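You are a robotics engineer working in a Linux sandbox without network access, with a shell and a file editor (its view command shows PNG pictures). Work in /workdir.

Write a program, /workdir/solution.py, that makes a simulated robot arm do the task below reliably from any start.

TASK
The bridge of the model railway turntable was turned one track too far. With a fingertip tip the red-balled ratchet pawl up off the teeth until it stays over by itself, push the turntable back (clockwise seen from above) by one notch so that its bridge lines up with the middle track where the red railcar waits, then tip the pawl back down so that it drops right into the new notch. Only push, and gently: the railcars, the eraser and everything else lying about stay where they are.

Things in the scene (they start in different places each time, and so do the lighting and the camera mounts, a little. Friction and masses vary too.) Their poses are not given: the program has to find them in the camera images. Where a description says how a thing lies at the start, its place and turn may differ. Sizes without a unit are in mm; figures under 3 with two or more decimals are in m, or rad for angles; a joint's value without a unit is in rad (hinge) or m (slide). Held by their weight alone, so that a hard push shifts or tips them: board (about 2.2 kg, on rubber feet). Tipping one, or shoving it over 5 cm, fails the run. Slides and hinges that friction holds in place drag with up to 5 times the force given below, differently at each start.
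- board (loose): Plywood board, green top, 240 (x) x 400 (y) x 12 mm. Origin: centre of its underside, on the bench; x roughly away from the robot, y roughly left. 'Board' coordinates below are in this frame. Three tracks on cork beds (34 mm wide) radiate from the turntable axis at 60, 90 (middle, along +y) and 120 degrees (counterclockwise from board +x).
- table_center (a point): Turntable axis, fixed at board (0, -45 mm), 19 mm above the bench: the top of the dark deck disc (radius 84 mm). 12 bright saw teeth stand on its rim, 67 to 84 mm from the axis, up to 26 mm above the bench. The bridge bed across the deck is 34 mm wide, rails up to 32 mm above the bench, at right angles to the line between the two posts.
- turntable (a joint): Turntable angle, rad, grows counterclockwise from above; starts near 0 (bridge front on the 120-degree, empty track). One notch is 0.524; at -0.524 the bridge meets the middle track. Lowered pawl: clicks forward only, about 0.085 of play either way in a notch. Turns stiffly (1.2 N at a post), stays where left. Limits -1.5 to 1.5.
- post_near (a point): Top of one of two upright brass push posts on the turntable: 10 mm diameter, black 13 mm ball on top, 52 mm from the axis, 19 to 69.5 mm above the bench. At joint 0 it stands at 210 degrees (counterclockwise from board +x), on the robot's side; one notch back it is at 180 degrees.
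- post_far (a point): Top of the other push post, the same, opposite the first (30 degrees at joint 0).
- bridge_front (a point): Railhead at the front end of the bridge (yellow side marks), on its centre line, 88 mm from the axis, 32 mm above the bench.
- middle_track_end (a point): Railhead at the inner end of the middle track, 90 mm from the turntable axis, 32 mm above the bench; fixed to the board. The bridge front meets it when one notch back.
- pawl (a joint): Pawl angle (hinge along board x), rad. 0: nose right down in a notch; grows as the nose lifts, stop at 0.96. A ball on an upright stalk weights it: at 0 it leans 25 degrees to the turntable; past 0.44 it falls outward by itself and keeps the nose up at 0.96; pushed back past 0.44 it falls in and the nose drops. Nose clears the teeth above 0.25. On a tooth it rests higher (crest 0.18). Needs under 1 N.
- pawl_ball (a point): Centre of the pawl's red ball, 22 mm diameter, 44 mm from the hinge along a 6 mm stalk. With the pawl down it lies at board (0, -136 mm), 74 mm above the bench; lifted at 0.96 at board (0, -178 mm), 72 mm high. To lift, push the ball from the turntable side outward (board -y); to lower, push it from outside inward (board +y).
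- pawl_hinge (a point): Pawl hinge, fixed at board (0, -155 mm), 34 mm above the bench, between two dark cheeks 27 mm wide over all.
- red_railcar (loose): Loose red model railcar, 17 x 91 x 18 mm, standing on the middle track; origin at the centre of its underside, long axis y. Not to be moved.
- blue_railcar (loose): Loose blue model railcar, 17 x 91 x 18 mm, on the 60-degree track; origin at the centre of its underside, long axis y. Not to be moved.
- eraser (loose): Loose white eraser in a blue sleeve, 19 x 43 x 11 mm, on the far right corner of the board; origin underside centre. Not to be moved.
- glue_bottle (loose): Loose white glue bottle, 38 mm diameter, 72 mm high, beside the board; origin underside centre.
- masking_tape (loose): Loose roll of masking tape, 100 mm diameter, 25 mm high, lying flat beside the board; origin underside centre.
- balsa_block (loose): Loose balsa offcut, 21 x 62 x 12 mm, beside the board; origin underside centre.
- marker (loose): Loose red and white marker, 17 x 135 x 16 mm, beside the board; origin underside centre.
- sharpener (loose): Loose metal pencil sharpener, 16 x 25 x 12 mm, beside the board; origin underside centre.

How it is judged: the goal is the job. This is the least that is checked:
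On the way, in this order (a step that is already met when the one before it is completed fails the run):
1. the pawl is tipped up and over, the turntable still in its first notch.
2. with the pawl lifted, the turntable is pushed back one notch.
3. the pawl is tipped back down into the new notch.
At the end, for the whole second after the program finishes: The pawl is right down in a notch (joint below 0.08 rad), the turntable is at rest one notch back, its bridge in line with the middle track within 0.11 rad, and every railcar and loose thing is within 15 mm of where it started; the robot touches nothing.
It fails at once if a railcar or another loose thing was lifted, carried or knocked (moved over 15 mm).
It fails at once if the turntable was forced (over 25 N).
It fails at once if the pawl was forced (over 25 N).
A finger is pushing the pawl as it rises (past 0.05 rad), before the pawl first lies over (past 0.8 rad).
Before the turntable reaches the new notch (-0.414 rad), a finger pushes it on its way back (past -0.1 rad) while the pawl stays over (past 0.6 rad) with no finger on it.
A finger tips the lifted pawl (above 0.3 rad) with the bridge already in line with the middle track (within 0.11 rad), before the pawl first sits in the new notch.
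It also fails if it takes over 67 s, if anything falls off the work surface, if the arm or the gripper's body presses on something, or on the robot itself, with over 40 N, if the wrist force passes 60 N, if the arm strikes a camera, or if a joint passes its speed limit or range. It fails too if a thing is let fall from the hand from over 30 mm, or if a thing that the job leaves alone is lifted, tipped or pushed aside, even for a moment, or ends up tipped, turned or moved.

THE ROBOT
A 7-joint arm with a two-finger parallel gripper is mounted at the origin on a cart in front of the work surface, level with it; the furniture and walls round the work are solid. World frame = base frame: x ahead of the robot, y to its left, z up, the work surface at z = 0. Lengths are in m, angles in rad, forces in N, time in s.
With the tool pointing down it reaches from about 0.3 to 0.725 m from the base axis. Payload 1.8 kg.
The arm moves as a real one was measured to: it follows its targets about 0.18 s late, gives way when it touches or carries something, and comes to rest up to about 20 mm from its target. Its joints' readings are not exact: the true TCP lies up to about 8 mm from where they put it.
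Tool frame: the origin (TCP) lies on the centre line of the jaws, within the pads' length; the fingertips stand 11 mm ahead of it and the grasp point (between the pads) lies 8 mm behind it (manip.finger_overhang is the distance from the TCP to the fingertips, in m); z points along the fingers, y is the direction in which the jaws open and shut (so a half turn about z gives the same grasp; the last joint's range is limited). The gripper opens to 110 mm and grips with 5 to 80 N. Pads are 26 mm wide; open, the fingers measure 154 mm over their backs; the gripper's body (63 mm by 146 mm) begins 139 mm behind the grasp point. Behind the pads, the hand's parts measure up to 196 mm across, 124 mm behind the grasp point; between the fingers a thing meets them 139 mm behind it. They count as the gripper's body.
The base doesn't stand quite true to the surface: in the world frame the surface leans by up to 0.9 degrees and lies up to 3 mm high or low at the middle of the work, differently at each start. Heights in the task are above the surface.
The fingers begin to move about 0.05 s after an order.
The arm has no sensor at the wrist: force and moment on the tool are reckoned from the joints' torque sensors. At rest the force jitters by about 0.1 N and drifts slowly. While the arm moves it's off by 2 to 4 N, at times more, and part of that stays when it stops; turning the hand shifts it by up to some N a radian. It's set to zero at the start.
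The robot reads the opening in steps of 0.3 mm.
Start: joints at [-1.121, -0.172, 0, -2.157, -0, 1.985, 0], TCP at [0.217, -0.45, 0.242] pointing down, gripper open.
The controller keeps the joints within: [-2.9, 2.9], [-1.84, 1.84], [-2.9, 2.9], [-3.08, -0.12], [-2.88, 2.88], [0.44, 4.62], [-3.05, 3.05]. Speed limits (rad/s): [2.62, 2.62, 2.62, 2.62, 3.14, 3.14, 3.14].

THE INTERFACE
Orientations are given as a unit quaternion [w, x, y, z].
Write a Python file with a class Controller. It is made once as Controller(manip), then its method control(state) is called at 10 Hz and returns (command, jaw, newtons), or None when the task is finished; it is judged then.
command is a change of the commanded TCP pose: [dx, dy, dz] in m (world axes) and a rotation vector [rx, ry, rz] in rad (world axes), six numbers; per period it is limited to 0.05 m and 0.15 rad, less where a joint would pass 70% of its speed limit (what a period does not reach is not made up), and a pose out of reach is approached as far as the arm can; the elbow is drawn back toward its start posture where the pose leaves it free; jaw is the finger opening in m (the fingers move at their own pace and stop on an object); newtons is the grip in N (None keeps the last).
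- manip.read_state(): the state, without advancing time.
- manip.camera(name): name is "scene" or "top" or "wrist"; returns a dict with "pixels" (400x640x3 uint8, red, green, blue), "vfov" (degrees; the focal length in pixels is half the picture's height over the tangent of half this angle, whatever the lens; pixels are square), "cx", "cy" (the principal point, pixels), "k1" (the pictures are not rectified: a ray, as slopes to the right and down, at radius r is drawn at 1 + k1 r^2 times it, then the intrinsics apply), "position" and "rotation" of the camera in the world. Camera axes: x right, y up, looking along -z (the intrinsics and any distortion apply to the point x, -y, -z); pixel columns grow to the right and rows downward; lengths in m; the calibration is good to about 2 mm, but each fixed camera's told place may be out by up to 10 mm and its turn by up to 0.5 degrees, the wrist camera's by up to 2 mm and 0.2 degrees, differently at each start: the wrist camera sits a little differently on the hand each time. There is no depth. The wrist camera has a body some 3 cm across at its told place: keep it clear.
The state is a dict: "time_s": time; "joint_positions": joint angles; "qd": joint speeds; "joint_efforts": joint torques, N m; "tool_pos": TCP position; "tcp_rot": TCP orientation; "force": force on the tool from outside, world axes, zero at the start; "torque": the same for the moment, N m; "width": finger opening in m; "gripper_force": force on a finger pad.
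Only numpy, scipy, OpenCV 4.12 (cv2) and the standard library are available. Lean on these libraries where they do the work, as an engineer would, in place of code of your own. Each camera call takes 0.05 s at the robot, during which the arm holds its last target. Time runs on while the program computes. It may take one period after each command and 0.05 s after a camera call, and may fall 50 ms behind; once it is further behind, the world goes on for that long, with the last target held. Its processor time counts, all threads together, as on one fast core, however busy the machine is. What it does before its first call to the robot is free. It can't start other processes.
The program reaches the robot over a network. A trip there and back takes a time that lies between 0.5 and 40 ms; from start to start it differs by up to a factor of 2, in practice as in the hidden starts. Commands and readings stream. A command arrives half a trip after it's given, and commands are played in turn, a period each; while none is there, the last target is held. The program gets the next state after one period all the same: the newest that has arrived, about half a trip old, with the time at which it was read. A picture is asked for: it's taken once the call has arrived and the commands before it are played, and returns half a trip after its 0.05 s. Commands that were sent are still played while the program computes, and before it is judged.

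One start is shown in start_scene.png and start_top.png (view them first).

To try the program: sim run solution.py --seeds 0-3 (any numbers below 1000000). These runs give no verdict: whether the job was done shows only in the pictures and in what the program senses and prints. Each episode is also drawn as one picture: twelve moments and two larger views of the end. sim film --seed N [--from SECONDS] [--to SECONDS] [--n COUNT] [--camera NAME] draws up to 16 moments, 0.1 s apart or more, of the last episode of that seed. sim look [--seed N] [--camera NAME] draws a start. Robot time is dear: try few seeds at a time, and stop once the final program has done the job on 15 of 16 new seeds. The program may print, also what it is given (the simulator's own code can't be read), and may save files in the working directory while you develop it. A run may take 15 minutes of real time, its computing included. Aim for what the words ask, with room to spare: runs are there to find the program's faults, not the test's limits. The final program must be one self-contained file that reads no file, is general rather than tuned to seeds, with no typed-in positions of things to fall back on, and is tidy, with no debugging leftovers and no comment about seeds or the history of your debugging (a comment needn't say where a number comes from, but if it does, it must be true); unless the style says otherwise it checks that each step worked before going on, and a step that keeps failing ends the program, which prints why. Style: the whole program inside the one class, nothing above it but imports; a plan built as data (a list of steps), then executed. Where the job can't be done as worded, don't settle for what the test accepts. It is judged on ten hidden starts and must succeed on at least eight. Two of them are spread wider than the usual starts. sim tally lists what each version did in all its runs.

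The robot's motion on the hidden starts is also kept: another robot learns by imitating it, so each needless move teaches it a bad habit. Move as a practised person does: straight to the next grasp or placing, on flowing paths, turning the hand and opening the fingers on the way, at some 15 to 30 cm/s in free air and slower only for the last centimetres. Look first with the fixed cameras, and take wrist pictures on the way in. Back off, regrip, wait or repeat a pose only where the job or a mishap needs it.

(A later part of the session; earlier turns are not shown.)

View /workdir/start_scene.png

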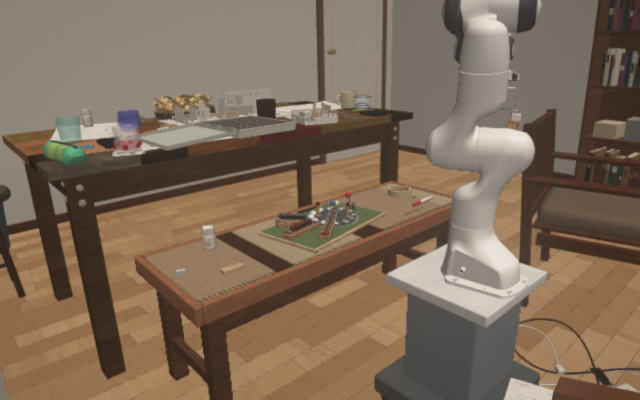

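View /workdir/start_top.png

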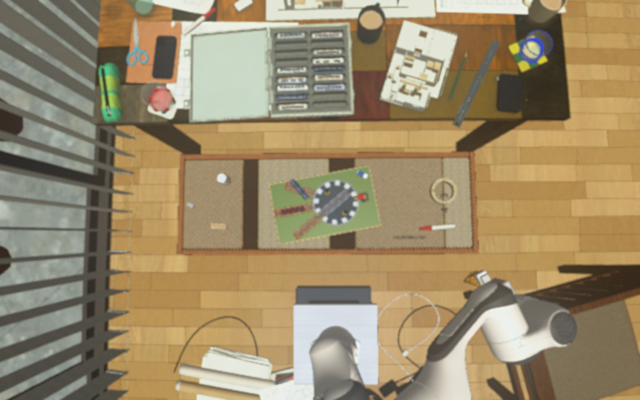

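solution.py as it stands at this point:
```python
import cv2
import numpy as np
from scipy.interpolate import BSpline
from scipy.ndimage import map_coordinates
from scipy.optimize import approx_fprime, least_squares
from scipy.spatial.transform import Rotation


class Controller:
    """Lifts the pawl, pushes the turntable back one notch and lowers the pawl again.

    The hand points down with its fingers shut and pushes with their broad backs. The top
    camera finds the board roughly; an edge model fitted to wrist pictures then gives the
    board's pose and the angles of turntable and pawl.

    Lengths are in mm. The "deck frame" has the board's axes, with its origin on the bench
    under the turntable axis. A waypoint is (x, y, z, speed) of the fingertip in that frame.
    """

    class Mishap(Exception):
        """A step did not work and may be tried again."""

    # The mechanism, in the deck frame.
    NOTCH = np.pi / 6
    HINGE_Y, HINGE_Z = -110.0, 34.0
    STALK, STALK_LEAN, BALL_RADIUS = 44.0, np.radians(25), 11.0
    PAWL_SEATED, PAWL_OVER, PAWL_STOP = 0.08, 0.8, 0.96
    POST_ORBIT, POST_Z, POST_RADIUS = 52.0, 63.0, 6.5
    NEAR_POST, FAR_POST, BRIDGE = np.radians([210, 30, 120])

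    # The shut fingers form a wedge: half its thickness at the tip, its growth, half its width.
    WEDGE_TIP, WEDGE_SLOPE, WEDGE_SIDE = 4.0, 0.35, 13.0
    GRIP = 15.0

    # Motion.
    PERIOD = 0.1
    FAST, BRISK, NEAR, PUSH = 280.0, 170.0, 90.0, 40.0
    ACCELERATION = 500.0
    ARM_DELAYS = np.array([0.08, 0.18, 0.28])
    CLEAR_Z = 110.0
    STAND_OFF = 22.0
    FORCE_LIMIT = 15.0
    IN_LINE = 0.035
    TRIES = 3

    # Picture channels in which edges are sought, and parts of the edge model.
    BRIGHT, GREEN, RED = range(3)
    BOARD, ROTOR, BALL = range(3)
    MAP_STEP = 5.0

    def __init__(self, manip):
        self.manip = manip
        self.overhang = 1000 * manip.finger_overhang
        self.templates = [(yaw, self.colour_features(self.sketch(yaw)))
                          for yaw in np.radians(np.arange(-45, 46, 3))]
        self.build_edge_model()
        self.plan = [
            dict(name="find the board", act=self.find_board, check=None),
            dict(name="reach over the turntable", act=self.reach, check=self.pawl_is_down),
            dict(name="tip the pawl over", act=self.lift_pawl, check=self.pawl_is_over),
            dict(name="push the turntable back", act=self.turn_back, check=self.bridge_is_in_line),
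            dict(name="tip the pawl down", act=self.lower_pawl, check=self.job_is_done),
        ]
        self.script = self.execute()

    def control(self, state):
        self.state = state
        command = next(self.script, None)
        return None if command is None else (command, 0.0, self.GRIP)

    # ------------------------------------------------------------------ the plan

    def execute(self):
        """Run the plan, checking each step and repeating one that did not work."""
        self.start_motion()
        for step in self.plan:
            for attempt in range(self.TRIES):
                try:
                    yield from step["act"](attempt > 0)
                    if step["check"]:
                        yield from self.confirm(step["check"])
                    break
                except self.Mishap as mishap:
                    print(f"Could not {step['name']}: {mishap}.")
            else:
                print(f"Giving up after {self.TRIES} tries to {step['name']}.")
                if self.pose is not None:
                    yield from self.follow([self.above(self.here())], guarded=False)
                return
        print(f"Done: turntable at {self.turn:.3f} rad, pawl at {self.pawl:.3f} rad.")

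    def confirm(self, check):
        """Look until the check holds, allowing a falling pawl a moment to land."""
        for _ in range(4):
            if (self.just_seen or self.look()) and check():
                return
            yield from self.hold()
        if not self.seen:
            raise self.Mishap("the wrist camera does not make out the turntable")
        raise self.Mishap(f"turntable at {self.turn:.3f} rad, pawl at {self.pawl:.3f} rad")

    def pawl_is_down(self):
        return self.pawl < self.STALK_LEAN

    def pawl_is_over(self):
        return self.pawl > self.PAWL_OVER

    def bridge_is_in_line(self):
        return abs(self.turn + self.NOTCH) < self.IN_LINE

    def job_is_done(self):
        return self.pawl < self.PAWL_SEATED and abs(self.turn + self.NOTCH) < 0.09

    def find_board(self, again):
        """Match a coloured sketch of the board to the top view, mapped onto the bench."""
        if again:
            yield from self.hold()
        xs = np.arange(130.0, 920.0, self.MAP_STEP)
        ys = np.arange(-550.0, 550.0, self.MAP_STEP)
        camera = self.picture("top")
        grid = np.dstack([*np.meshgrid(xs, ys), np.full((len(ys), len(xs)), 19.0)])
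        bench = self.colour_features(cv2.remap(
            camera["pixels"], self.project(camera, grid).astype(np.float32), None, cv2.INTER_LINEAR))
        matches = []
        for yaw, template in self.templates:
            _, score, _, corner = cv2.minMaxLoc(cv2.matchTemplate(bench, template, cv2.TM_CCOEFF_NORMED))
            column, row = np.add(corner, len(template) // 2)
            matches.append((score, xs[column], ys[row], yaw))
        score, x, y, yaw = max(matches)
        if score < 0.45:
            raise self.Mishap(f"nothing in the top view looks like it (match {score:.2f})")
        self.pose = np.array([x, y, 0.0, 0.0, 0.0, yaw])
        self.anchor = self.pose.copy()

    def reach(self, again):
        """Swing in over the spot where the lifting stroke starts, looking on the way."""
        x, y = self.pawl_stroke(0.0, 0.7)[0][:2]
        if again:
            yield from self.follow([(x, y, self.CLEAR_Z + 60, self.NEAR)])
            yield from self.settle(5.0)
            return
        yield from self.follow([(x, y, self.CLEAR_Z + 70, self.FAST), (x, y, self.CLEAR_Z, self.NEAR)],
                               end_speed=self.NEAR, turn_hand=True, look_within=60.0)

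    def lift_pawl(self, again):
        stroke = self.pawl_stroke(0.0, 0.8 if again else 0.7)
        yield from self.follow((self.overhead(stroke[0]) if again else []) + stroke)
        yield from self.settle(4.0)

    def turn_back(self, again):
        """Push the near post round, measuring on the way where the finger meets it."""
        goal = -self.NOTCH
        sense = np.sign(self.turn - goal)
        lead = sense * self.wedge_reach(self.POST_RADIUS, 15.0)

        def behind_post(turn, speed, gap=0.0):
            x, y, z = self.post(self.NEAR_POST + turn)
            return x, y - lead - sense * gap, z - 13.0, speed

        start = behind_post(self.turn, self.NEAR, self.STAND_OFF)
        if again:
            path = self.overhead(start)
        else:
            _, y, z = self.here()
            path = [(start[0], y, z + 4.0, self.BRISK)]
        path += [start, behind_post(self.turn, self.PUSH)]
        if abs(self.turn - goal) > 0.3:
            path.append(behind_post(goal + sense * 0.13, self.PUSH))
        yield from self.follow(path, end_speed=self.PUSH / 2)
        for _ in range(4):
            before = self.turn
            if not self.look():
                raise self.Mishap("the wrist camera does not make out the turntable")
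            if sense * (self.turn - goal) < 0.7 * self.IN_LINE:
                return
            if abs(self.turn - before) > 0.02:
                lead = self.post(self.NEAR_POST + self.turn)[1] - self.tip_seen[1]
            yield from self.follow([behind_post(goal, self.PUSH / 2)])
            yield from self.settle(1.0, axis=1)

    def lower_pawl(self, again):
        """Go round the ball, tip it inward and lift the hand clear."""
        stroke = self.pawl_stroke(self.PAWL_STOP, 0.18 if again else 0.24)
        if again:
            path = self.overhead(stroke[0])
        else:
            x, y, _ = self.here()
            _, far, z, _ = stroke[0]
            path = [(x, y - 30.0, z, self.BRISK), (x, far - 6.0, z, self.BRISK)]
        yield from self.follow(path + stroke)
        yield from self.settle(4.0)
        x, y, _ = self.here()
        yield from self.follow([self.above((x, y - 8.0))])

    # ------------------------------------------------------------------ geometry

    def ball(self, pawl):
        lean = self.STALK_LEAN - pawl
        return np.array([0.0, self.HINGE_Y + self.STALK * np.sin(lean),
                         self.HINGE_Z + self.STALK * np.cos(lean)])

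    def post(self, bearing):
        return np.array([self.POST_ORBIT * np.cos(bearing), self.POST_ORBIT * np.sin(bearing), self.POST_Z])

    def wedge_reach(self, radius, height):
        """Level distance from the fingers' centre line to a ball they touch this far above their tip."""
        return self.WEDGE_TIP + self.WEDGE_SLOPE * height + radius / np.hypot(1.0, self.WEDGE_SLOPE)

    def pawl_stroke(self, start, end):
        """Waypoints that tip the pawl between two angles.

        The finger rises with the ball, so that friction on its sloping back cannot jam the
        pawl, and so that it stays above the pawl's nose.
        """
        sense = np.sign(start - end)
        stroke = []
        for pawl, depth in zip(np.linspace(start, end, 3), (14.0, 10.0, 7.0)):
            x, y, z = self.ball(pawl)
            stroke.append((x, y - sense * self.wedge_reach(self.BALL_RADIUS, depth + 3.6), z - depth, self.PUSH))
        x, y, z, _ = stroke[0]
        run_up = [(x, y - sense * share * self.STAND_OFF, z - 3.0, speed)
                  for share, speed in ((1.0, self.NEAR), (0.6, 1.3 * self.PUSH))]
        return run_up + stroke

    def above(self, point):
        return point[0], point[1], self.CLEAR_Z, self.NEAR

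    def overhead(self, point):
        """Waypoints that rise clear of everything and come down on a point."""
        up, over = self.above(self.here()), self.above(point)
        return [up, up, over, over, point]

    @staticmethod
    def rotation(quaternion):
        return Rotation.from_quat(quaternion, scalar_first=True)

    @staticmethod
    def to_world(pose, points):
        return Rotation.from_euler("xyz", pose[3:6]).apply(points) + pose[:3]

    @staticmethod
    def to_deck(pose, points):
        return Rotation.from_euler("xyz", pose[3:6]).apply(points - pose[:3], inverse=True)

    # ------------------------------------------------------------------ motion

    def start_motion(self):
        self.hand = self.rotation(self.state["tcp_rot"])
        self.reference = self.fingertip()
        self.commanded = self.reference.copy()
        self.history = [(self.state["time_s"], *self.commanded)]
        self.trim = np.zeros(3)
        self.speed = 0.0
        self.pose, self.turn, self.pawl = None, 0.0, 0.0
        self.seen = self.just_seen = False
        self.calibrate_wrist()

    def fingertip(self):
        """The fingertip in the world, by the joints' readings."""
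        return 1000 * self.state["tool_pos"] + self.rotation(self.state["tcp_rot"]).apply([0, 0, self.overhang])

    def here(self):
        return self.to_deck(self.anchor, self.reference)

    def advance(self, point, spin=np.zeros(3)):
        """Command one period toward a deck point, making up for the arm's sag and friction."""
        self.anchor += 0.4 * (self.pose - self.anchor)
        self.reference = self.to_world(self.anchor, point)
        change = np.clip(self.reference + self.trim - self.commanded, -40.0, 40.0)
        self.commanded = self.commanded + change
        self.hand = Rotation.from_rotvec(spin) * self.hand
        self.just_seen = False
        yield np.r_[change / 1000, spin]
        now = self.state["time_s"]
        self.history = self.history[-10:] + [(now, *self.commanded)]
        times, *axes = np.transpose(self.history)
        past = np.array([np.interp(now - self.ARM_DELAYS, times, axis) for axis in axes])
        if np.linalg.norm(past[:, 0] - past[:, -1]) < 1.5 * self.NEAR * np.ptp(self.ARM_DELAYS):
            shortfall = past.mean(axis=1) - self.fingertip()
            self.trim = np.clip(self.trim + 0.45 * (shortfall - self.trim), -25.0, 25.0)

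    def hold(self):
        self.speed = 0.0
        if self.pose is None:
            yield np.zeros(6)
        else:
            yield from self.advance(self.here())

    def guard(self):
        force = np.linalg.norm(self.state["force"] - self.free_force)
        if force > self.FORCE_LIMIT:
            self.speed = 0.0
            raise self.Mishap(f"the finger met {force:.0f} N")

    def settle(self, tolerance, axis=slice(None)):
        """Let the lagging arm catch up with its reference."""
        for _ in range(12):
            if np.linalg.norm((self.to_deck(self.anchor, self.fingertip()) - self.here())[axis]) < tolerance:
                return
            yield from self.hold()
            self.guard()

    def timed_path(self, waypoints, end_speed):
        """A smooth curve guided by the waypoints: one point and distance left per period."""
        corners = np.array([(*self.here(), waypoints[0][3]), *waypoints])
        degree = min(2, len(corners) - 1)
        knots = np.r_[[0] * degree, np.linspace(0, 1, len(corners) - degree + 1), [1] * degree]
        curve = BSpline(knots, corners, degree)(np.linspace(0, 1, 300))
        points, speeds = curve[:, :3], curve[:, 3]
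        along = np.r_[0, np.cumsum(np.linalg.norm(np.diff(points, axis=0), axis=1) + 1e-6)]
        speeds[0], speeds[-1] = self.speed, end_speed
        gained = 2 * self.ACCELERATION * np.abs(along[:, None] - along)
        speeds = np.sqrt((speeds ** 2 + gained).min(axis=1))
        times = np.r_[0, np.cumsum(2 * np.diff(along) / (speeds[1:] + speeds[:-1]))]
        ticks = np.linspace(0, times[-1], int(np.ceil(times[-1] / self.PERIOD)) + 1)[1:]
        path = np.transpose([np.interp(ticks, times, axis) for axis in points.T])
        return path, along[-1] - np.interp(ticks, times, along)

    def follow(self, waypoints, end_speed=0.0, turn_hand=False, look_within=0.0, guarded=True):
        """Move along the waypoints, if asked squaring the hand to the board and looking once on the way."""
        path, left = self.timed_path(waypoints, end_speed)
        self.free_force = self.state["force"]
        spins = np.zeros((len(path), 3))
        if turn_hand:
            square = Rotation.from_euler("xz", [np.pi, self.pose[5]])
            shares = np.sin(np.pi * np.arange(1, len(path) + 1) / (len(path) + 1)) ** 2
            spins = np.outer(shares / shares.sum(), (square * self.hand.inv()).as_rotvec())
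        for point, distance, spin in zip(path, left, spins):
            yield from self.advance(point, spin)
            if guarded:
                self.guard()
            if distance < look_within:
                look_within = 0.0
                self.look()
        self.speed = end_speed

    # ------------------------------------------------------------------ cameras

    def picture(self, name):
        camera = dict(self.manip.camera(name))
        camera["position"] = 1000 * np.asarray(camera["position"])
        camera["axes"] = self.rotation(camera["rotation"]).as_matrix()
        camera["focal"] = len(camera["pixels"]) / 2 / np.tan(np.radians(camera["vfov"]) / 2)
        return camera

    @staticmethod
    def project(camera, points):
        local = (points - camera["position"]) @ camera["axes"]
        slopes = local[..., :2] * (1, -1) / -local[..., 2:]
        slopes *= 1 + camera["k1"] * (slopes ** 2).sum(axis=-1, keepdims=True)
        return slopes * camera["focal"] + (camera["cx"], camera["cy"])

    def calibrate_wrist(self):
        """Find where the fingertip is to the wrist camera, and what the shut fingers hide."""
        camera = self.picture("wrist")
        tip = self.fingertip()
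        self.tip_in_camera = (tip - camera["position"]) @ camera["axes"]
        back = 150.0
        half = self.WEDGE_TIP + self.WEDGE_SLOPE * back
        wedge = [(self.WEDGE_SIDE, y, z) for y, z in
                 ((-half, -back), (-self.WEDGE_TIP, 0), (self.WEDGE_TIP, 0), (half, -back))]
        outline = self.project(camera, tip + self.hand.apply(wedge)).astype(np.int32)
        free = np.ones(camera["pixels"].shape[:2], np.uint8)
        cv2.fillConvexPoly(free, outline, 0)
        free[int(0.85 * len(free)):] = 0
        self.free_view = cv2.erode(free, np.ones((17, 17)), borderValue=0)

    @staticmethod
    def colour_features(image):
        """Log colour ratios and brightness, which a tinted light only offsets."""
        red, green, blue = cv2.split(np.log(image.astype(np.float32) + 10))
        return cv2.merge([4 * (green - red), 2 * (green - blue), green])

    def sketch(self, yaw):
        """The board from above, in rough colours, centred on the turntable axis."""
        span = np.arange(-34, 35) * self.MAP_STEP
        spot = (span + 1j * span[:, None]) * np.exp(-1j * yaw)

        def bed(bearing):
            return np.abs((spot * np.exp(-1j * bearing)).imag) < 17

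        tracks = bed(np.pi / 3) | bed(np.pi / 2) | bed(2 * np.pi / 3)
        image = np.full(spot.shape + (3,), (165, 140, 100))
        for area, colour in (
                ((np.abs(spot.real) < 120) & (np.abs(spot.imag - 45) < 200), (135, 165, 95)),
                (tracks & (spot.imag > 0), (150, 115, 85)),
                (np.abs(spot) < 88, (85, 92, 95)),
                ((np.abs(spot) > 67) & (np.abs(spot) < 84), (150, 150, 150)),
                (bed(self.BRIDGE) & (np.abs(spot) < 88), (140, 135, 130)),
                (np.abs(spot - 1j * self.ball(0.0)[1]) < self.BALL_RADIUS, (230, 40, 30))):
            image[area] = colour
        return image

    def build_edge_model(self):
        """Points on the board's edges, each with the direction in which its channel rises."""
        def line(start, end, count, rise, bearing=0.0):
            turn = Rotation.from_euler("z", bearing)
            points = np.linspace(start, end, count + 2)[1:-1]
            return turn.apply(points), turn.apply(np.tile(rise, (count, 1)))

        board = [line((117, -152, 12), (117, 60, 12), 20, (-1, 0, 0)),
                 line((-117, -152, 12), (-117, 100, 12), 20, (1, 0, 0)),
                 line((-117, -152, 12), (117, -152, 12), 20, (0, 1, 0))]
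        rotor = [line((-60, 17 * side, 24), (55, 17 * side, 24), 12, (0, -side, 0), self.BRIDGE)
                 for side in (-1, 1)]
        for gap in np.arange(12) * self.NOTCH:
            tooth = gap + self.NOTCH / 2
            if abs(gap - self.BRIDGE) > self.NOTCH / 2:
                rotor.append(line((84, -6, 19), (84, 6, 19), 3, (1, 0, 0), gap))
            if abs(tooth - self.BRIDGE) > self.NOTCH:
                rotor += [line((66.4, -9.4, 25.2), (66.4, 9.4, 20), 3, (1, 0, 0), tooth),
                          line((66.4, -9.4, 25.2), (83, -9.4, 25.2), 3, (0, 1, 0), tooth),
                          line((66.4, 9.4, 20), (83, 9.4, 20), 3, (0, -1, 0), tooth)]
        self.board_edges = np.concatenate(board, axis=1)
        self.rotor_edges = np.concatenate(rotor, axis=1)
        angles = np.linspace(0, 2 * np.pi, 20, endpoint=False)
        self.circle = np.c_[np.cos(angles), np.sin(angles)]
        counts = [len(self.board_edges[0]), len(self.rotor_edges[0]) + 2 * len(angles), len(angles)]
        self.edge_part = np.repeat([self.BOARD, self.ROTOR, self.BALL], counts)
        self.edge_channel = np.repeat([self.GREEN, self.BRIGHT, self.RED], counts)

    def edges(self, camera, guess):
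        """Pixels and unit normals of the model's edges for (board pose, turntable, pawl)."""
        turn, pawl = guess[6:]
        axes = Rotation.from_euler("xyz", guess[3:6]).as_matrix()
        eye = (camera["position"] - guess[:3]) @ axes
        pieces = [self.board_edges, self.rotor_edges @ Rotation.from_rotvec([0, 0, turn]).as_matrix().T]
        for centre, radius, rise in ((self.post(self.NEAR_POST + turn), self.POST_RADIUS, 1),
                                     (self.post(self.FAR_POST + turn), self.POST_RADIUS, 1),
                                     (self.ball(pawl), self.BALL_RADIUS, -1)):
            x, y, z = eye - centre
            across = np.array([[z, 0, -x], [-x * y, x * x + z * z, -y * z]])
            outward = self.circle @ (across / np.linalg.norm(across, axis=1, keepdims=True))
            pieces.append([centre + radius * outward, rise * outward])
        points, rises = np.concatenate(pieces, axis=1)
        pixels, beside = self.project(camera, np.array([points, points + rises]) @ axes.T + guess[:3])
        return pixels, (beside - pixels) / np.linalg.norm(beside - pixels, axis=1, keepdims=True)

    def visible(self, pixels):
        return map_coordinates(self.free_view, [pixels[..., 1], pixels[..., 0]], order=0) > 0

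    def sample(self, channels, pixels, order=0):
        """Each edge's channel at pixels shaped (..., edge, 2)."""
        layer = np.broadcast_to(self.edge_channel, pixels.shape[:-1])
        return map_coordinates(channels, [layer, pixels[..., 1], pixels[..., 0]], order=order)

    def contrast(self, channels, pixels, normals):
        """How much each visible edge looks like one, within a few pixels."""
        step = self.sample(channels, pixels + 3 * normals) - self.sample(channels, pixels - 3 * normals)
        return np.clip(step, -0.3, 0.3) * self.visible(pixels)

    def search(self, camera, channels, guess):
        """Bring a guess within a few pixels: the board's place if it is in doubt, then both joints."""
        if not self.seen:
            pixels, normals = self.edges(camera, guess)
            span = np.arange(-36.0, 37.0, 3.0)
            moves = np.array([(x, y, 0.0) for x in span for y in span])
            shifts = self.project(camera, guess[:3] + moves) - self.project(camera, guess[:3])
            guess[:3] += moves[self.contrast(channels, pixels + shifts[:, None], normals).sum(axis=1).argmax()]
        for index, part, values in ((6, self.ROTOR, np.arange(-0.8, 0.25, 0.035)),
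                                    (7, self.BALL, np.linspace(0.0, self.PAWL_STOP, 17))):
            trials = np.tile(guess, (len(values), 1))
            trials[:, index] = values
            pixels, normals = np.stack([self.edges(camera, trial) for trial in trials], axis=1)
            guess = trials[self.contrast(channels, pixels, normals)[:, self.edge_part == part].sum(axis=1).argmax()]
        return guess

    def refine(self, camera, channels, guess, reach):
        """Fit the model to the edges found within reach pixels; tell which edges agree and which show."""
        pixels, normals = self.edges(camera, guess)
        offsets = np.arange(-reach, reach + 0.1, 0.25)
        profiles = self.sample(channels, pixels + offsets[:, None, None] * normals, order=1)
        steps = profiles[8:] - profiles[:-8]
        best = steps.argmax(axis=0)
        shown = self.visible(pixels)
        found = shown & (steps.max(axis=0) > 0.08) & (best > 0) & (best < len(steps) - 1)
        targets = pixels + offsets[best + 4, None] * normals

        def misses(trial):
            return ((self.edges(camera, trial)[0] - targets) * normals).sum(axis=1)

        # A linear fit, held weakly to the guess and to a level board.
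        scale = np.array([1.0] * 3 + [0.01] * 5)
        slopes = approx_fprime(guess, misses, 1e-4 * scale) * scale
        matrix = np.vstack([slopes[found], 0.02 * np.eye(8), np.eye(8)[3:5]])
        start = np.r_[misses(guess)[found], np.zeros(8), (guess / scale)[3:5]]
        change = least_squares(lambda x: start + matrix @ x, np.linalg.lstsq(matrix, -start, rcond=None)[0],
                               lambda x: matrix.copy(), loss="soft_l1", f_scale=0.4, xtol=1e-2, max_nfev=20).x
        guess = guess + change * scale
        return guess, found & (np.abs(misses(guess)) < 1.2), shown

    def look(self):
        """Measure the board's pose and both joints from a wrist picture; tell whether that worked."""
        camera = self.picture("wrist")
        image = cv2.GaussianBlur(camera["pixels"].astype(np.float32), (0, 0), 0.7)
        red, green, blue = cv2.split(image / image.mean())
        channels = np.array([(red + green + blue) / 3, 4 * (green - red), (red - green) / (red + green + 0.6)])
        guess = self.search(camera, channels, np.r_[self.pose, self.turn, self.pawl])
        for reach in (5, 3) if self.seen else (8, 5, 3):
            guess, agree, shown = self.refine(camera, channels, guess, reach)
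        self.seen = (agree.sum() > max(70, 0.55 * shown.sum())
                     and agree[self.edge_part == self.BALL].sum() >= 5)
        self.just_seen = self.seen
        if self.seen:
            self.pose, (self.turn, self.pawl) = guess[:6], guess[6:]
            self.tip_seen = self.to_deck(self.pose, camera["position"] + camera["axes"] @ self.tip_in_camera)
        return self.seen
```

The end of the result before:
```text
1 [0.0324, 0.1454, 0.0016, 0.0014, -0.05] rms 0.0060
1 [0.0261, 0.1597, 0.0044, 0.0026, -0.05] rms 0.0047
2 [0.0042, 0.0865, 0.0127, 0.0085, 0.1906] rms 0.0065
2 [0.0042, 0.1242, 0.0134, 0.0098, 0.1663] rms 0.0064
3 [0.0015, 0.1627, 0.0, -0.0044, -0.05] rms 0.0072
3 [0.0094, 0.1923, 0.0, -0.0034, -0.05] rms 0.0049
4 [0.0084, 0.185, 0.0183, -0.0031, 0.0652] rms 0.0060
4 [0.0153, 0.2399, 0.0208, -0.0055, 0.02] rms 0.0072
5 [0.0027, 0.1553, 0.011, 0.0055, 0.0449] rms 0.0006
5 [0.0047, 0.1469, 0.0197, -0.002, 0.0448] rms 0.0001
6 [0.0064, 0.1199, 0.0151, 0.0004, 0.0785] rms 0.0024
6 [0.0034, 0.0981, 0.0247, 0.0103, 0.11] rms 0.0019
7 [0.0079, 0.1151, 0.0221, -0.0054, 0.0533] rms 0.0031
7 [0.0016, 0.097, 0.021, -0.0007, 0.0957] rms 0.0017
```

```bash
cd /workdir; cat > idn3.py <<'E'
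exec(open('idn2.py').read().split('def sim(')[0])
def mats(q,P):
    p,Rm,J=fk(q); z=Rm[:,2]; Jf=J.copy(); Jf[:3]+=np.cross(J[3:].T,-.23*z).T
    return Jf[:3].T@Jf[:3],Jf[3:].T@Jf[3:]
def build(P,A,B):
    Kq=np.array([40,30,50,25,35,25,10.])*P[0]; Kd=np.array([4,6,5,5,3,2,1.])*P[1]
    return np.diag(Kq)+400*P[2]*A+15*P[3]*B, np.diag(Kd)+37*P[4]*A+2*P[5]*B, np.diag([.3,.3,.3,.3,.1,.1,.1])*P[6]+4*P[7]*A
def step(x,v,u,K,D,M,F,dt,ext=0):
    H=M/dt+D+K*dt; f=M@v/dt+K@(u-x)+ext; v=v.copy()
    for _ in range(4):
        for j in range(7):
            g=f[j]-H[j]@v+H[j,j]*v[j]; v[j]=(g-F[j] if g>F[j] else g+F[j] if g<-F[j] else 0)/H[j,j]
    return x+v*dt,v
dt=.025
pre=[]
for t,q,T,V in data:
    tt=np.arange(t[1],t[-1],dt); pre.append((tt,[mats(q[min(np.searchsorted(t,x),len(t)-1)],0) for x in tt]))
def sim(P,i):
    t,q,T,V=data[i]; tt,ms=pre[i]; U=np.array([np.interp(tt-P[8],T,V[:,j]) for j in range(7)]).T+np.r_[0,P[16],0,P[17],0,P[18],0]
    x=q[0].copy();v=0*x;o=[]
    for u,m in zip(U,ms):
        o.append(x); x,v=step(x,v,u,*build(P,*m),P[9:16],dt)
    o=np.array(o); e=np.array([np.interp(t[2:],tt,o[:,j]) for j in range(7)]).T-q[2:]
    e[:,0]+=e[:,2]; e[:,2]*=.05; e[:28]*=.3
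    return e
if __name__=='__main__':
  for i in (int(sys.argv[1]),):
    P0=np.r_[np.ones(8),.04,.5,.8,.5,.8,.5,.4,.4,0,0,0]
    r=least_squares(lambda P:np.r_[sim(P,i).ravel(),(P[0]-1)*.1,(P[:8]-1)*.001],P0,x_scale=np.r_[np.ones(8),.1,np.ones(7),.02,.02,.02],max_nfev=14,bounds=(np.r_[np.zeros(8)+.01,-.05,np.zeros(7),[-1]*3],9))
    print(r.x.round(3).tolist(),sim(r.x,i)[28:].std(0)*1000)
E
OMP_NUM_THREADS=1 python3 idn3.py 0 & OMP_NUM_THREADS=1 python3 idn3.py 1; wait
```

```text
[1.004, 1.089, 0.791, 0.83, 0.821, 1.017, 1.459, 1.226, 0.052, 0.708, 0.9, 0.59, 0.912, 0.756, 0.749, 0.434, 0.006, -0.002, 0.012] [1.368 1.559 0.609 1.097 0.222 1.156 1.662]
[1.0, 1.143, 0.757, 1.375, 0.841, 1.448, 1.592, 1.275, 0.035, 0.454, 0.833, 0.475, 0.88, 0.731, 3.218, 0.591, 0.011, -0.02, 0.075] [1.68  1.64  0.646 1.116 0.905 1.235 1.86 ]
```

```bash
cd /workdir; python3 - <<'E'
s=open('solution.py').read()
tail=s[s.index("    # ------------------------------------------------------------------ cameras"):]
fb=s[s.index("    def find_board"):s.index("    def reach(")]
fb=fb.replace('''        self.anchor = self.pose.copy()
''','''        self.anchor = self.pose.copy()
        self.point = np.r_[self.to_deck(self.pose, self.aim), self.aim_hand.as_euler("xyz")[2] - yaw]
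''').replace('''        if again:
            yield from self.hold()
''','''        if again:
            yield np.zeros(6)
''')
head='''import cv2
import numpy as np
from scipy.interpolate import BSpline
from scipy.ndimage import map_coordinates
from scipy.optimize import approx_fprime, least_squares
from scipy.spatial.transform import Rotation


class Controller:
    """Lifts the pawl, pushes the turntable back one notch and lowers the pawl again.

    The hand points down with its fingers shut and pushes with their broad backs. The top
    camera finds the board roughly; an edge model fitted to wrist pictures then gives the
    board's pose and the angles of turntable and pawl.

    Lengths are in mm, except in the arm's model. The "deck frame" has the board's axes and
    its origin on the bench under the turntable axis. A waypoint is the fingertip's x, y, z
    and the hand's yaw in that frame, followed by a speed.
    """

    class Mishap(Exception):
        """A step did not work and may be tried again."""

    # The mechanism, in the deck frame.
    NOTCH = np.pi / 6
    HINGE_Y, HINGE_Z = -110.0, 34.0
    STALK, STALK_LEAN, BALL_RADIUS = 44.0, np.radians(25), 11.0
    PAWL_SEATED, PAWL_OVER, PAWL_STOP = 0.08, 0.8, 0.96
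    POST_ORBIT, POST_Z, POST_RADIUS = 52.0, 63.0, 6.5
    NEAR_POST, FAR_POST, BRIDGE = np.radians([210, 30, 120])

    # The shut fingers form a wedge: half its thickness at the tip, its growth, half its width.
    WEDGE_TIP, WEDGE_SLOPE, WEDGE_SIDE = 4.0, 0.35, 13.0
    GRIP = 15.0

    # The arm: modified DH rows (a, d, alpha), stiffnesses, joint friction and delays, in SI units.
    LINKS = [(0, 0.333, 0), (0, 0, -np.pi / 2), (0, 0.316, np.pi / 2), (0.0825, 0, np.pi / 2),
             (-0.0825, 0.384, -np.pi / 2), (0, 0, np.pi / 2), (0.088, 0.107, np.pi / 2)]
    JOINT_STIFFNESS = np.diag([40.0, 30, 50, 25, 35, 25, 10])
    FLANGE_STIFFNESS = np.diag([320.0, 320, 320, 15, 15, 15])
    JOINT_FRICTION = np.array([0.45, 0.75, 0.45, 0.75, 0.6, 0.6, 0.4])
    ARM_DELAYS = np.array([0.08, 0.18, 0.28])

    # Motion and its checks.
    PERIOD = 0.1
    FAST, BRISK, NEAR, PUSH, CREEP = 280.0, 170.0, 90.0, 40.0, 5.0
    ACCELERATION = 500.0
    CLEAR_Z = 110.0
    STAND_OFF = 22.0
    FORCE_LIMIT = 15.0
    IN_LINE = 0.045
    TRIES = 3

    # Picture channels in which edges are sought, and parts of the edge model.
    BRIGHT, GREEN, RED = range(3)
    BOARD, ROTOR, BALL = range(3)
    MAP_STEP = 5.0

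    def __init__(self, manip):
        self.manip = manip
        self.overhang = 1000 * manip.finger_overhang
        self.templates = [(yaw, self.colour_features(self.sketch(yaw)))
                          for yaw in np.radians(np.arange(-45, 46, 3))]
        self.build_edge_model()
        self.pose, self.turn, self.pawl, self.seen = None, 0.0, 0.0, False
        self.plan = [
            dict(name="find the board", act=self.find_board, needs=[], gives=[]),
            dict(name="reach over the turntable", act=self.reach, needs=[], gives=[self.pawl_is_in]),
            dict(name="tip the pawl over", act=self.lift_pawl, needs=[], gives=[self.pawl_is_over]),
            dict(name="push the turntable back", act=self.turn_back,
                 needs=[self.pawl_is_over], gives=[self.pawl_is_over, self.bridge_is_in_line]),
            dict(name="tip the pawl down", act=self.lower_pawl,
                 needs=[self.pawl_is_over, self.bridge_is_in_line], gives=[self.pawl_is_in_new_notch]),
        ]
        self.script = self.execute()

    def control(self, state):
        self.state = state
        command = next(self.script, None)
        return None if command is None else (command, 0.0, self.GRIP)

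    # ------------------------------------------------------------------ the plan

    def execute(self):
        """Run the plan; after a mishap, resume at the last step whose needs are still met."""
        self.start_motion()
        self.calibrate_wrist()
        failures = [0] * len(self.plan)
        index, again = 0, False
        while index < len(self.plan):
            step = self.plan[index]
            try:
                yield from step["act"](again)
                if step["gives"]:
                    yield from self.confirm(step["gives"])
                index, again = index + 1, False
            except self.Mishap as mishap:
                print(f"Could not {step['name']}: {mishap}.")
                failures[index] += 1
                if failures[index] == self.TRIES:
                    print(f"Giving up after {self.TRIES} tries.")
                    if self.pose is not None:
                        yield from self.follow([self.above(self.point)], guarded=False)
                    return
                while not all(need() for need in self.plan[index]["needs"]):
                    index -= 1
                again = True
        print(f"Done: turntable at {self.turn:.3f} rad, pawl at {self.pawl:.3f} rad.")

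    def confirm(self, checks):
        """Look until the checks hold, allowing a falling pawl a moment to land."""
        for _ in range(3):
            if self.look() and all(check() for check in checks):
                return
            yield from self.hold()
        if not self.seen:
            raise self.Mishap("the wrist camera does not make out the turntable and pawl")
        raise self.Mishap(f"turntable at {self.turn:.3f} rad, pawl at {self.pawl:.3f} rad")

    def pawl_is_in(self):
        return self.pawl < self.STALK_LEAN

    def pawl_is_over(self):
        return self.pawl > self.PAWL_OVER

    def bridge_is_in_line(self):
        return abs(self.turn + self.NOTCH) < self.IN_LINE

    def pawl_is_in_new_notch(self):
        return self.pawl < self.PAWL_SEATED and abs(self.turn + self.NOTCH) < 2 * self.IN_LINE

'''+fb+'''    def reach(self, again):
        """Swing in over the spot where the lifting stroke starts, looking on the way."""
        x, y = self.pawl_stroke(0.0, 0.7)[0][:2]
        if again:
            yield from self.follow([(x - 30.0, y, self.CLEAR_Z + 50.0, 0.0, self.BRISK)])
            yield from self.settle(5.0)
        else:
            path = [(x, y, self.CLEAR_Z + 70.0, 0.0, self.FAST), self.above((x, y, 0.0, 0.0))]
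            yield from self.follow(path, end_speed=self.NEAR, look_within=60.0)

    def lift_pawl(self, again):
        """Tip the ball outward, then slip sideways out from between ball and nose."""
        stroke = self.pawl_stroke(0.0, 0.8 if again else 0.7)
        detour = again or self.point[2] > self.CLEAR_Z + 10.0
        yield from self.follow((self.overhead(stroke[0]) if detour else []) + stroke)
        yield from self.settle(5.0)
        _, y, z, _ = self.point
        x, _, _, yaw, _ = self.behind_post(0.0, 1.0, self.STAND_OFF, self.NEAR)
        yield from self.follow([(x, y, z + 4.0, yaw / 3, self.BRISK), (x, y + 25.0, z - 6.0, yaw, self.NEAR)],
                               end_speed=self.NEAR)

    def turn_back(self, again):
        """Come up behind the near post, push it round to the middle track and ease off."""
        goal = -self.NOTCH
        sense = np.sign(self.turn - goal)
        start = self.behind_post(self.turn, sense, self.STAND_OFF, self.NEAR)
        path = self.overhead(start) if again else [start]
        yield from self.follow(path + [self.behind_post(self.turn, sense, 4.0, self.PUSH)], end_speed=self.PUSH)
        yield from self.push_post(goal, sense)
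        yield from self.follow([self.behind_post(goal, sense, self.STAND_OFF, self.BRISK)],
                               end_speed=self.NEAR if sense > 0 else 0.0)

    def push_post(self, goal, sense):
        """Push along the post's circle, slowing as the turntable nears its goal.

        The arm gives way under the load, so the push is paced by where the finger has got
        to. Pictures on the way tell how far the post runs ahead of the finger.
        """
        def bearing(point):
            return np.arctan2(point[1], point[0]) % (2 * np.pi)

        first = self.turn
        ahead = first - bearing(self.behind_post(first, sense, 0.0, 0.0))
        aimed = first + sense * 4.0 / self.POST_ORBIT
        under_way = [self.PUSH * self.PERIOD] * 3
        look_at = [14.0, 4.5]
        while True:
            finger = bearing(self.to_deck(self.anchor, self.fingertip()))
            left = sense * (finger + ahead - goal) * self.POST_ORBIT
            if look_at and left < look_at[0]:
                look_at = [distance for distance in look_at if distance < left]
                if self.look() and sense * (first - self.turn) > 0.02:
                    ahead = self.turn - bearing(self.tip_seen)
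                    left = sense * (self.turn - goal) * self.POST_ORBIT
            if left < 0.9:
                self.speed = 0.0
                return
            if sense * (goal - aimed) * self.POST_ORBIT > 30.0:
                raise self.Mishap("the turntable does not move")
            stride = np.clip(0.4 * (left - sum(under_way)), self.CREEP * self.PERIOD, self.PUSH * self.PERIOD)
            under_way = under_way[1:] + [stride]
            aimed -= sense * stride / self.POST_ORBIT
            point = np.array(self.behind_post(aimed, sense, 0.0, 0.0)[:4])
            point[3] = max(point[3], 0.0) if sense > 0 else min(point[3], 0.0)
            yield from self.advance(point, trimming=False)
            self.guard()

    def lower_pawl(self, again):
        """Go round the ball, tip it inward and lift the hand clear."""
        stroke = self.pawl_stroke(self.PAWL_STOP, 0.18 if again else 0.24)
        x, y, _, _ = self.point
        _, far, z, _, _ = stroke[0]
        if again or y > 0:
            path = self.overhead(stroke[0])
        else:
            path = [(x, y - 30.0, z, 0.0, self.BRISK), (x, far - 6.0, z, 0.0, self.BRISK)]
        yield from self.follow(path + stroke)
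        yield from self.settle(5.0)
        x, y, z, yaw = self.point
        yield from self.follow([(x, y - 4.0, z + 25.0, yaw, self.BRISK),
                                (x - 25.0, y - 4.0, self.CLEAR_Z + 15.0, yaw, self.BRISK)])
        yield from self.settle(8.0)

    # ------------------------------------------------------------------ geometry

    def ball(self, pawl):
        lean = self.STALK_LEAN - pawl
        return np.array([0.0, self.HINGE_Y + self.STALK * np.sin(lean),
                         self.HINGE_Z + self.STALK * np.cos(lean)])

    def post(self, bearing):
        return np.array([self.POST_ORBIT * np.cos(bearing), self.POST_ORBIT * np.sin(bearing), self.POST_Z])

    def wedge_reach(self, radius, depth):
        """Level distance from the fingers' middle to the centre of a ball they touch, their tip depth below it."""
        return self.WEDGE_TIP + self.WEDGE_SLOPE * depth + radius * np.hypot(1.0, self.WEDGE_SLOPE)

    def behind_post(self, turn, sense, gap, speed):
        """The waypoint a gap short of the near post, square to its path (sense 1: clockwise)."""
        depth = 13.0
        yaw = self.NEAR_POST + turn - np.pi
        back = sense * (self.wedge_reach(self.POST_RADIUS, depth) + gap)
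        x, y, z = self.post(self.NEAR_POST + turn)
        return x + back * np.sin(yaw), y - back * np.cos(yaw), z - depth, yaw, speed

    def pawl_stroke(self, start, end):
        """Waypoints that run up to the ball and tip the pawl between two angles.

        The finger rises with the ball, so that friction on its sloping back cannot jam the
        pawl, and so that it stays above the pawl's nose.
        """
        sense = np.sign(start - end)
        stroke = []
        for pawl, depth in zip(np.linspace(start, end, 3), (14.0, 10.0, 7.0)):
            x, y, z = self.ball(pawl)
            stroke.append((x, y - sense * self.wedge_reach(self.BALL_RADIUS, depth), z - depth, 0.0, self.PUSH))
        x, y, z = stroke[0][:3]
        run_up = [(x, y - sense * share * self.STAND_OFF, z - 3.0, 0.0, speed)
                  for share, speed in ((1.0, self.NEAR), (0.6, 1.3 * self.PUSH))]
        return run_up + stroke

    def above(self, point):
        return point[0], point[1], max(point[2], self.CLEAR_Z), point[3], self.NEAR

    def overhead(self, waypoint):
        """Waypoints that rise clear of everything and come down on a waypoint."""
        up, over = self.above(self.point), self.above(waypoint)
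        return [up, up, over, over, waypoint]

    @staticmethod
    def rotation(quaternion):
        return Rotation.from_quat(quaternion, scalar_first=True)

    @staticmethod
    def to_world(pose, point):
        return Rotation.from_euler("xyz", pose[3:6]).apply(point) + pose[:3]

    @staticmethod
    def to_deck(pose, point):
        return Rotation.from_euler("xyz", pose[3:6]).apply(point - pose[:3], inverse=True)

    # ------------------------------------------------------------------ motion

    def start_motion(self):
        self.aim = self.commanded = self.fingertip()
        self.aim_hand = self.commanded_hand = self.rotation(self.state["tcp_rot"])
        self.history = [(self.state["time_s"], *self.aim)]
        self.trim = np.zeros(3)
        self.slide = np.zeros(len(self.LINKS))
        self.speed = 0.0

    def fingertip(self):
        """The fingertip in the world, by the joints' readings."""
        return 1000 * self.state["tool_pos"] + self.rotation(self.state["tcp_rot"]).apply([0, 0, self.overhang])

    def friction_lead(self, twist):
        """How far the command must lead the aim to overcome friction in the joints that a twist moves."""
        axes, origins = [], []
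        frame, origin = np.eye(3), np.zeros(3)
        for (a, d, alpha), angle in zip(self.LINKS, self.state["joint_positions"]):
            origin = origin + frame @ (a, -d * np.sin(alpha), d * np.cos(alpha))
            frame = frame @ Rotation.from_euler("XZ", [alpha, angle]).as_matrix()
            axes.append(frame[:, 2])
            origins.append(origin)
        flange, tool = (np.hstack([np.cross(axes, point - np.array(origins)), axes]).T
                        for point in (origin, self.state["tool_pos"]))
        self.slide = np.clip(self.slide + np.linalg.pinv(tool) @ twist / 0.002, -1.0, 1.0)
        stiffness = self.JOINT_STIFFNESS + flange.T @ self.FLANGE_STIFFNESS @ flange
        return tool @ np.linalg.solve(stiffness, self.JOINT_FRICTION * self.slide)

    def advance(self, point, trimming=True):
        """Command one period toward a deck point, then learn by how much the arm falls short."""
        self.point = point
        self.anchor += 0.4 * (self.pose - self.anchor)
        aim = self.to_world(self.anchor, point[:3]) + self.trim
        hand = Rotation.from_euler("xz", [np.pi, self.anchor[5] + point[3]])
        lead = self.friction_lead(np.r_[(aim - self.aim) / 1000, (hand * self.aim_hand.inv()).as_rotvec()])
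        self.aim, self.aim_hand = aim, hand
        shift = aim + 1000 * lead[:3] - self.commanded
        spin = (Rotation.from_rotvec(lead[3:]) * hand * self.commanded_hand.inv()).as_rotvec()
        shift /= max(1.0, np.linalg.norm(shift) / 45.0)
        spin /= max(1.0, np.linalg.norm(spin) / 0.14)
        self.commanded = self.commanded + shift
        self.commanded_hand = Rotation.from_rotvec(spin) * self.commanded_hand
        yield np.r_[shift / 1000, spin]

        now = self.state["time_s"]
        self.history = self.history[-10:] + [(now, *aim)]
        times, *axes = np.transpose(self.history)
        past = np.array([np.interp(now - self.ARM_DELAYS, times, axis) for axis in axes])
        speed = np.linalg.norm(past[:, 0] - past[:, -1]) / np.ptp(self.ARM_DELAYS)
        if trimming and speed < 1.5 * self.NEAR:
            shortfall = past.mean(axis=1) - self.fingertip()
            self.trim = np.clip(self.trim + 0.25 * (shortfall - self.trim), -25.0, 25.0)

    def hold(self):
        self.speed = 0.0
        yield from self.advance(self.point)

    def guard(self):
        force = np.linalg.norm(self.state["force"] - self.free_force)
        if force > self.FORCE_LIMIT:
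            self.speed = 0.0
            raise self.Mishap(f"the finger met {force:.0f} N")

    def settle(self, tolerance):
        """Let the lagging arm catch up."""
        for _ in range(10):
            if np.linalg.norm(self.to_deck(self.anchor, self.fingertip()) - self.point[:3]) < tolerance:
                return
            yield from self.hold()
            self.guard()

    def timed_path(self, waypoints, end_speed):
        """A smooth curve guided by the waypoints: one point and distance left per period."""
        corners = np.array([(*self.point, waypoints[0][4]), *waypoints])
        degree = min(2, len(corners) - 1)
        knots = np.r_[[0] * degree, np.linspace(0, 1, len(corners) - degree + 1), [1] * degree]
        curve = BSpline(knots, corners, degree)(np.linspace(0, 1, 300))
        points, speeds = curve[:, :4], curve[:, 4]
        along = np.r_[0, np.cumsum(np.linalg.norm(np.diff(points, axis=0) * (1, 1, 1, 100), axis=1) + 1e-6)]
        speeds[0], speeds[-1] = self.speed, end_speed
        gained = 2 * self.ACCELERATION * np.abs(along[:, None] - along)
        speeds = np.sqrt((speeds ** 2 + gained).min(axis=1))
        times = np.r_[0, np.cumsum(2 * np.diff(along) / (speeds[1:] + speeds[:-1]))]
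        ticks = np.linspace(0, times[-1], int(np.ceil(times[-1] / self.PERIOD)) + 1)[1:]
        path = np.transpose([np.interp(ticks, times, axis) for axis in points.T])
        return path, along[-1] - np.interp(ticks, times, along)

    def follow(self, waypoints, end_speed=0.0, look_within=0.0, guarded=True):
        """Move along the waypoints, if asked looking once when that close to the end."""
        self.free_force = self.state["force"]
        for point, left in zip(*self.timed_path(waypoints, end_speed)):
            yield from self.advance(point)
            if guarded:
                self.guard()
            if left < look_within:
                look_within = 0.0
                self.look()
        self.speed = end_speed

'''
tail=tail.replace("self.hand.apply","self.aim_hand.apply").replace("        self.just_seen = self.seen\n","")
open('solution.py','w').write(head+tail)
E
sed -i 's/s.here()/s.point.copy()/' mkdev.py
cat > twin.py <<'E'
import sys,numpy as np
from idn3 import *
from solution import Controller
q0=np.array([-1.121,-.172,0,-2.157,0,1.985,0])
def run(seed,verbose=False,ff=1.):
    rg=np.random.default_rng(seed)
    P=np.r_[1,1.1,.78,1,.82,1.1,1.5,1.25,.04,np.array([.6,.87,.55,.9,.75,.75,.5])*rg.uniform(.6,1.4,7)*rg.uniform(.85,1.2)]
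    pose=np.r_[rg.uniform(490,580),rg.uniform(-180,180),0,0,0,rg.uniform(-.3,.3)]; load=rg.uniform(1.2,8)
    class W: t=0;x=q0.copy();v=0*q0;qt=q0.copy();turn=rg.uniform(-.04,.04);pawl=0.;hist=[(0,q0.copy())];phase=0;err=[[],[],[]];f=np.zeros(3)
    W.p,Rm,_=fk(q0); W.R=Rot.from_matrix(Rm); off=W.R.inv()*Rot.from_euler('xz',[np.pi,-1.121])
    def tipd():
        p,Rm,J=fk(W.x); return Controller.to_deck(pose,1000*p+11*Rm[:,2]),(Rot.from_matrix(Rm)*off).as_euler('xyz')[2]-pose[5],J
    def tick(T):
        for _ in range(int(round(T/.025))):
            W.t+=.025; ts=[h[0] for h in W.hist[-12:]]; H=np.array([h[1] for h in W.hist[-12:]])
            u=np.array([np.interp(W.t-P[8],ts,H[:,j]) for j in range(7)])+[0,.009,0,0,0,0,0]
            tip,yaw,J=tipd(); n=np.array([-np.sin(yaw),np.cos(yaw),0]); lat=np.array([n[1],-n[0],0]); d=c.post(c.NEAR_POST+W.turn)-tip; F=0*n
            if tip[2]<62 and abs(d@lat)<14 and abs(d@n)<15.8:
                sg=np.sign(d@n); pen=15.8-abs(d@n); f=min(pen*6,load); W.turn-=sg*max(pen-load/6,0)/52; F=-sg*f*n+[0,0,.45*f]; W.err[1].append(d@lat)
            d=c.ball(W.pawl)-tip
            if tip[2]<76 and abs(d[0])<16 and abs(d[1])<c.wedge_reach(11,d[2]):
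                W.pawl=np.clip(W.pawl-np.sign(d[1])*(c.wedge_reach(11,d[2])-abs(d[1]))/44,0,.96); W.err[0].append(d[0]); W.err[2].append(d[2])
            elif 0<W.pawl<.96: W.pawl=np.clip(W.pawl+.04*np.sign(W.pawl-.44),0,.96)
            W.f=Rot.from_euler('z',pose[5]).apply(F)
            W.x,W.v=step(W.x,W.v,u,*build(P,*mats(W.x,0)),P[9:16],.025,J[:3].T@W.f)
    class C(Controller):
        JOINT_FRICTION=Controller.JOINT_FRICTION*ff
        def __init__(s,m): s.sketch=lambda y:np.ones((3,3,3)); super().__init__(m)
        def calibrate_wrist(s): pass
        def find_board(s,a):
            s.pose=pose+[8,-10,0,0,0,.02]; s.anchor=s.pose.copy(); s.point=np.r_[s.to_deck(s.pose,s.aim),s.aim_hand.as_euler('xyz')[2]-s.pose[5]]; yield np.zeros(6)
        def look(s):
            tick(.025); s.pose=pose.copy(); s.turn=W.turn; s.pawl=W.pawl; s.tip_seen=tipd()[0]; s.seen=True; tick(.05); return True
    class M: finger_overhang=.011
    import io,contextlib
    c=C(M()); out=io.StringIO()
    while W.t<60:
        p,Rm,J=fk(W.x); st=dict(time_s=W.t,joint_positions=W.x,tool_pos=p,tcp_rot=(Rot.from_matrix(Rm)*off).as_quat(scalar_first=True),force=W.f)
        with contextlib.redirect_stdout(out): r=c.control(st)
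        if r is None: break
        if verbose: print('%.2f'%W.t,c.point.round(1),tipd()[0].round(1),c.trim.round(1),'%.3f %.2f'%(W.turn,W.pawl))
        W.p=W.p+r[0][:3]; W.R=Rot.from_rotvec(r[0][3:])*W.R; W.hist.append((W.t+1e-4,W.qt.copy()))
        for k in range(3):
            p,Rm,J=fk(W.qt); Pi=np.linalg.pinv(J); W.qt=W.qt+Pi@np.r_[W.p-p,(W.R*Rot.from_matrix(Rm).inv()).as_rotvec()]+(k==0)*.05*(np.eye(7)-Pi@J)@(q0-W.qt)
        W.hist.append((W.t+.1,W.qt.copy())); tick(.1)
    return 't%.1f load %.1f turnerr %.3f pawl %.2f ballx %.1f postx %.1f depth %.1f..%.1f %s'%(W.t,load,W.turn+.524,W.pawl,np.abs(W.err[0]).max(),np.abs(W.err[1]).max(),min(W.err[2]),max(W.err[2]),out.getvalue().split('Done')[0])
if __name__=='__main__':
    from multiprocessing import Pool
    if sys.argv[1]=='v': print(run(int(sys.argv[2]),True))
    else:
        for r in Pool(4).starmap(run,[(i,False,float(sys.argv[1])) for i in range(int(sys.argv[2]))]): print(r)
E
export OMP_NUM_THREADS=1; python3 twin.py 0 12; echo; python3 twin.py 1 12
```

```text
t14.2 load 1.2 turnerr -0.004 pawl 0.00 ballx 5.8 postx 2.3 depth 7.1..19.4 
t12.3 load 4.9 turnerr 0.002 pawl 0.00 ballx 9.1 postx 4.2 depth 6.3..19.1 
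t13.3 load 2.2 turnerr -0.005 pawl 0.00 ballx 5.4 postx 2.4 depth 7.1..19.4 
t12.7 load 4.7 turnerr -0.003 pawl 0.00 ballx 6.7 postx 2.1 depth 6.8..19.4 
t13.2 load 4.4 turnerr 0.003 pawl 0.00 ballx 6.8 postx 2.4 depth 7.1..19.0 
t13.5 load 2.8 turnerr -0.001 pawl 0.00 ballx 7.9 postx 3.2 depth 7.6..19.0 
t12.5 load 7.0 turnerr 0.008 pawl 0.00 ballx 5.9 postx 2.6 depth 7.1..21.2 
t14.2 load 3.1 turnerr -0.002 pawl 0.00 ballx 6.6 postx 4.1 depth 6.7..20.9 
t13.4 load 2.9 turnerr 0.000 pawl 0.00 ballx 6.3 postx 3.3 depth 8.0..20.0 
t13.3 load 1.6 turnerr -0.001 pawl 0.00 ballx 7.9 postx 2.1 depth 6.8..20.4 
t13.8 load 3.5 turnerr -0.001 pawl 0.00 ballx 4.7 postx 3.3 depth 6.1..20.0 
t13.6 load 4.7 turnerr -0.002 pawl 0.00 ballx 6.1 postx 4.2 depth 6.8..20.6 

t13.1 load 1.2 turnerr -0.003 pawl 0.00 ballx 4.8 postx 1.4 depth 7.1..18.2 
t12.1 load 4.9 turnerr 0.001 pawl 0.00 ballx 8.1 postx 2.5 depth 6.1..17.5 
t12.8 load 2.2 turnerr -0.002 pawl 0.00 ballx 3.6 postx 1.7 depth 7.0..17.5 
t12.4 load 4.7 turnerr -0.001 pawl 0.00 ballx 5.8 postx 2.3 depth 6.0..16.6 
t13.1 load 4.4 turnerr -0.002 pawl 0.00 ballx 3.7 postx 1.7 depth 7.0..18.9 
t13.2 load 2.8 turnerr 0.003 pawl 0.00 ballx 2.2 postx 2.9 depth 6.3..18.4 
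t12.3 load 7.0 turnerr 0.006 pawl 0.00 ballx 2.7 postx 1.5 depth 6.9..19.5 
t13.0 load 3.1 turnerr -0.004 pawl 0.00 ballx 4.9 postx 2.5 depth 6.7..19.1 
t12.6 load 2.9 turnerr 0.002 pawl 0.00 ballx 2.0 postx 3.4 depth 7.4..19.2 
t12.3 load 1.6 turnerr 0.001 pawl 0.00 ballx 4.3 postx 1.8 depth 7.1..17.0 
t13.5 load 3.5 turnerr -0.006 pawl 0.00 ballx 2.1 postx 1.5 depth 6.4..18.0 
t12.9 load 4.7 turnerr 0.003 pawl 0.00 ballx 4.8 postx 2.1 depth 6.4..18.9
```

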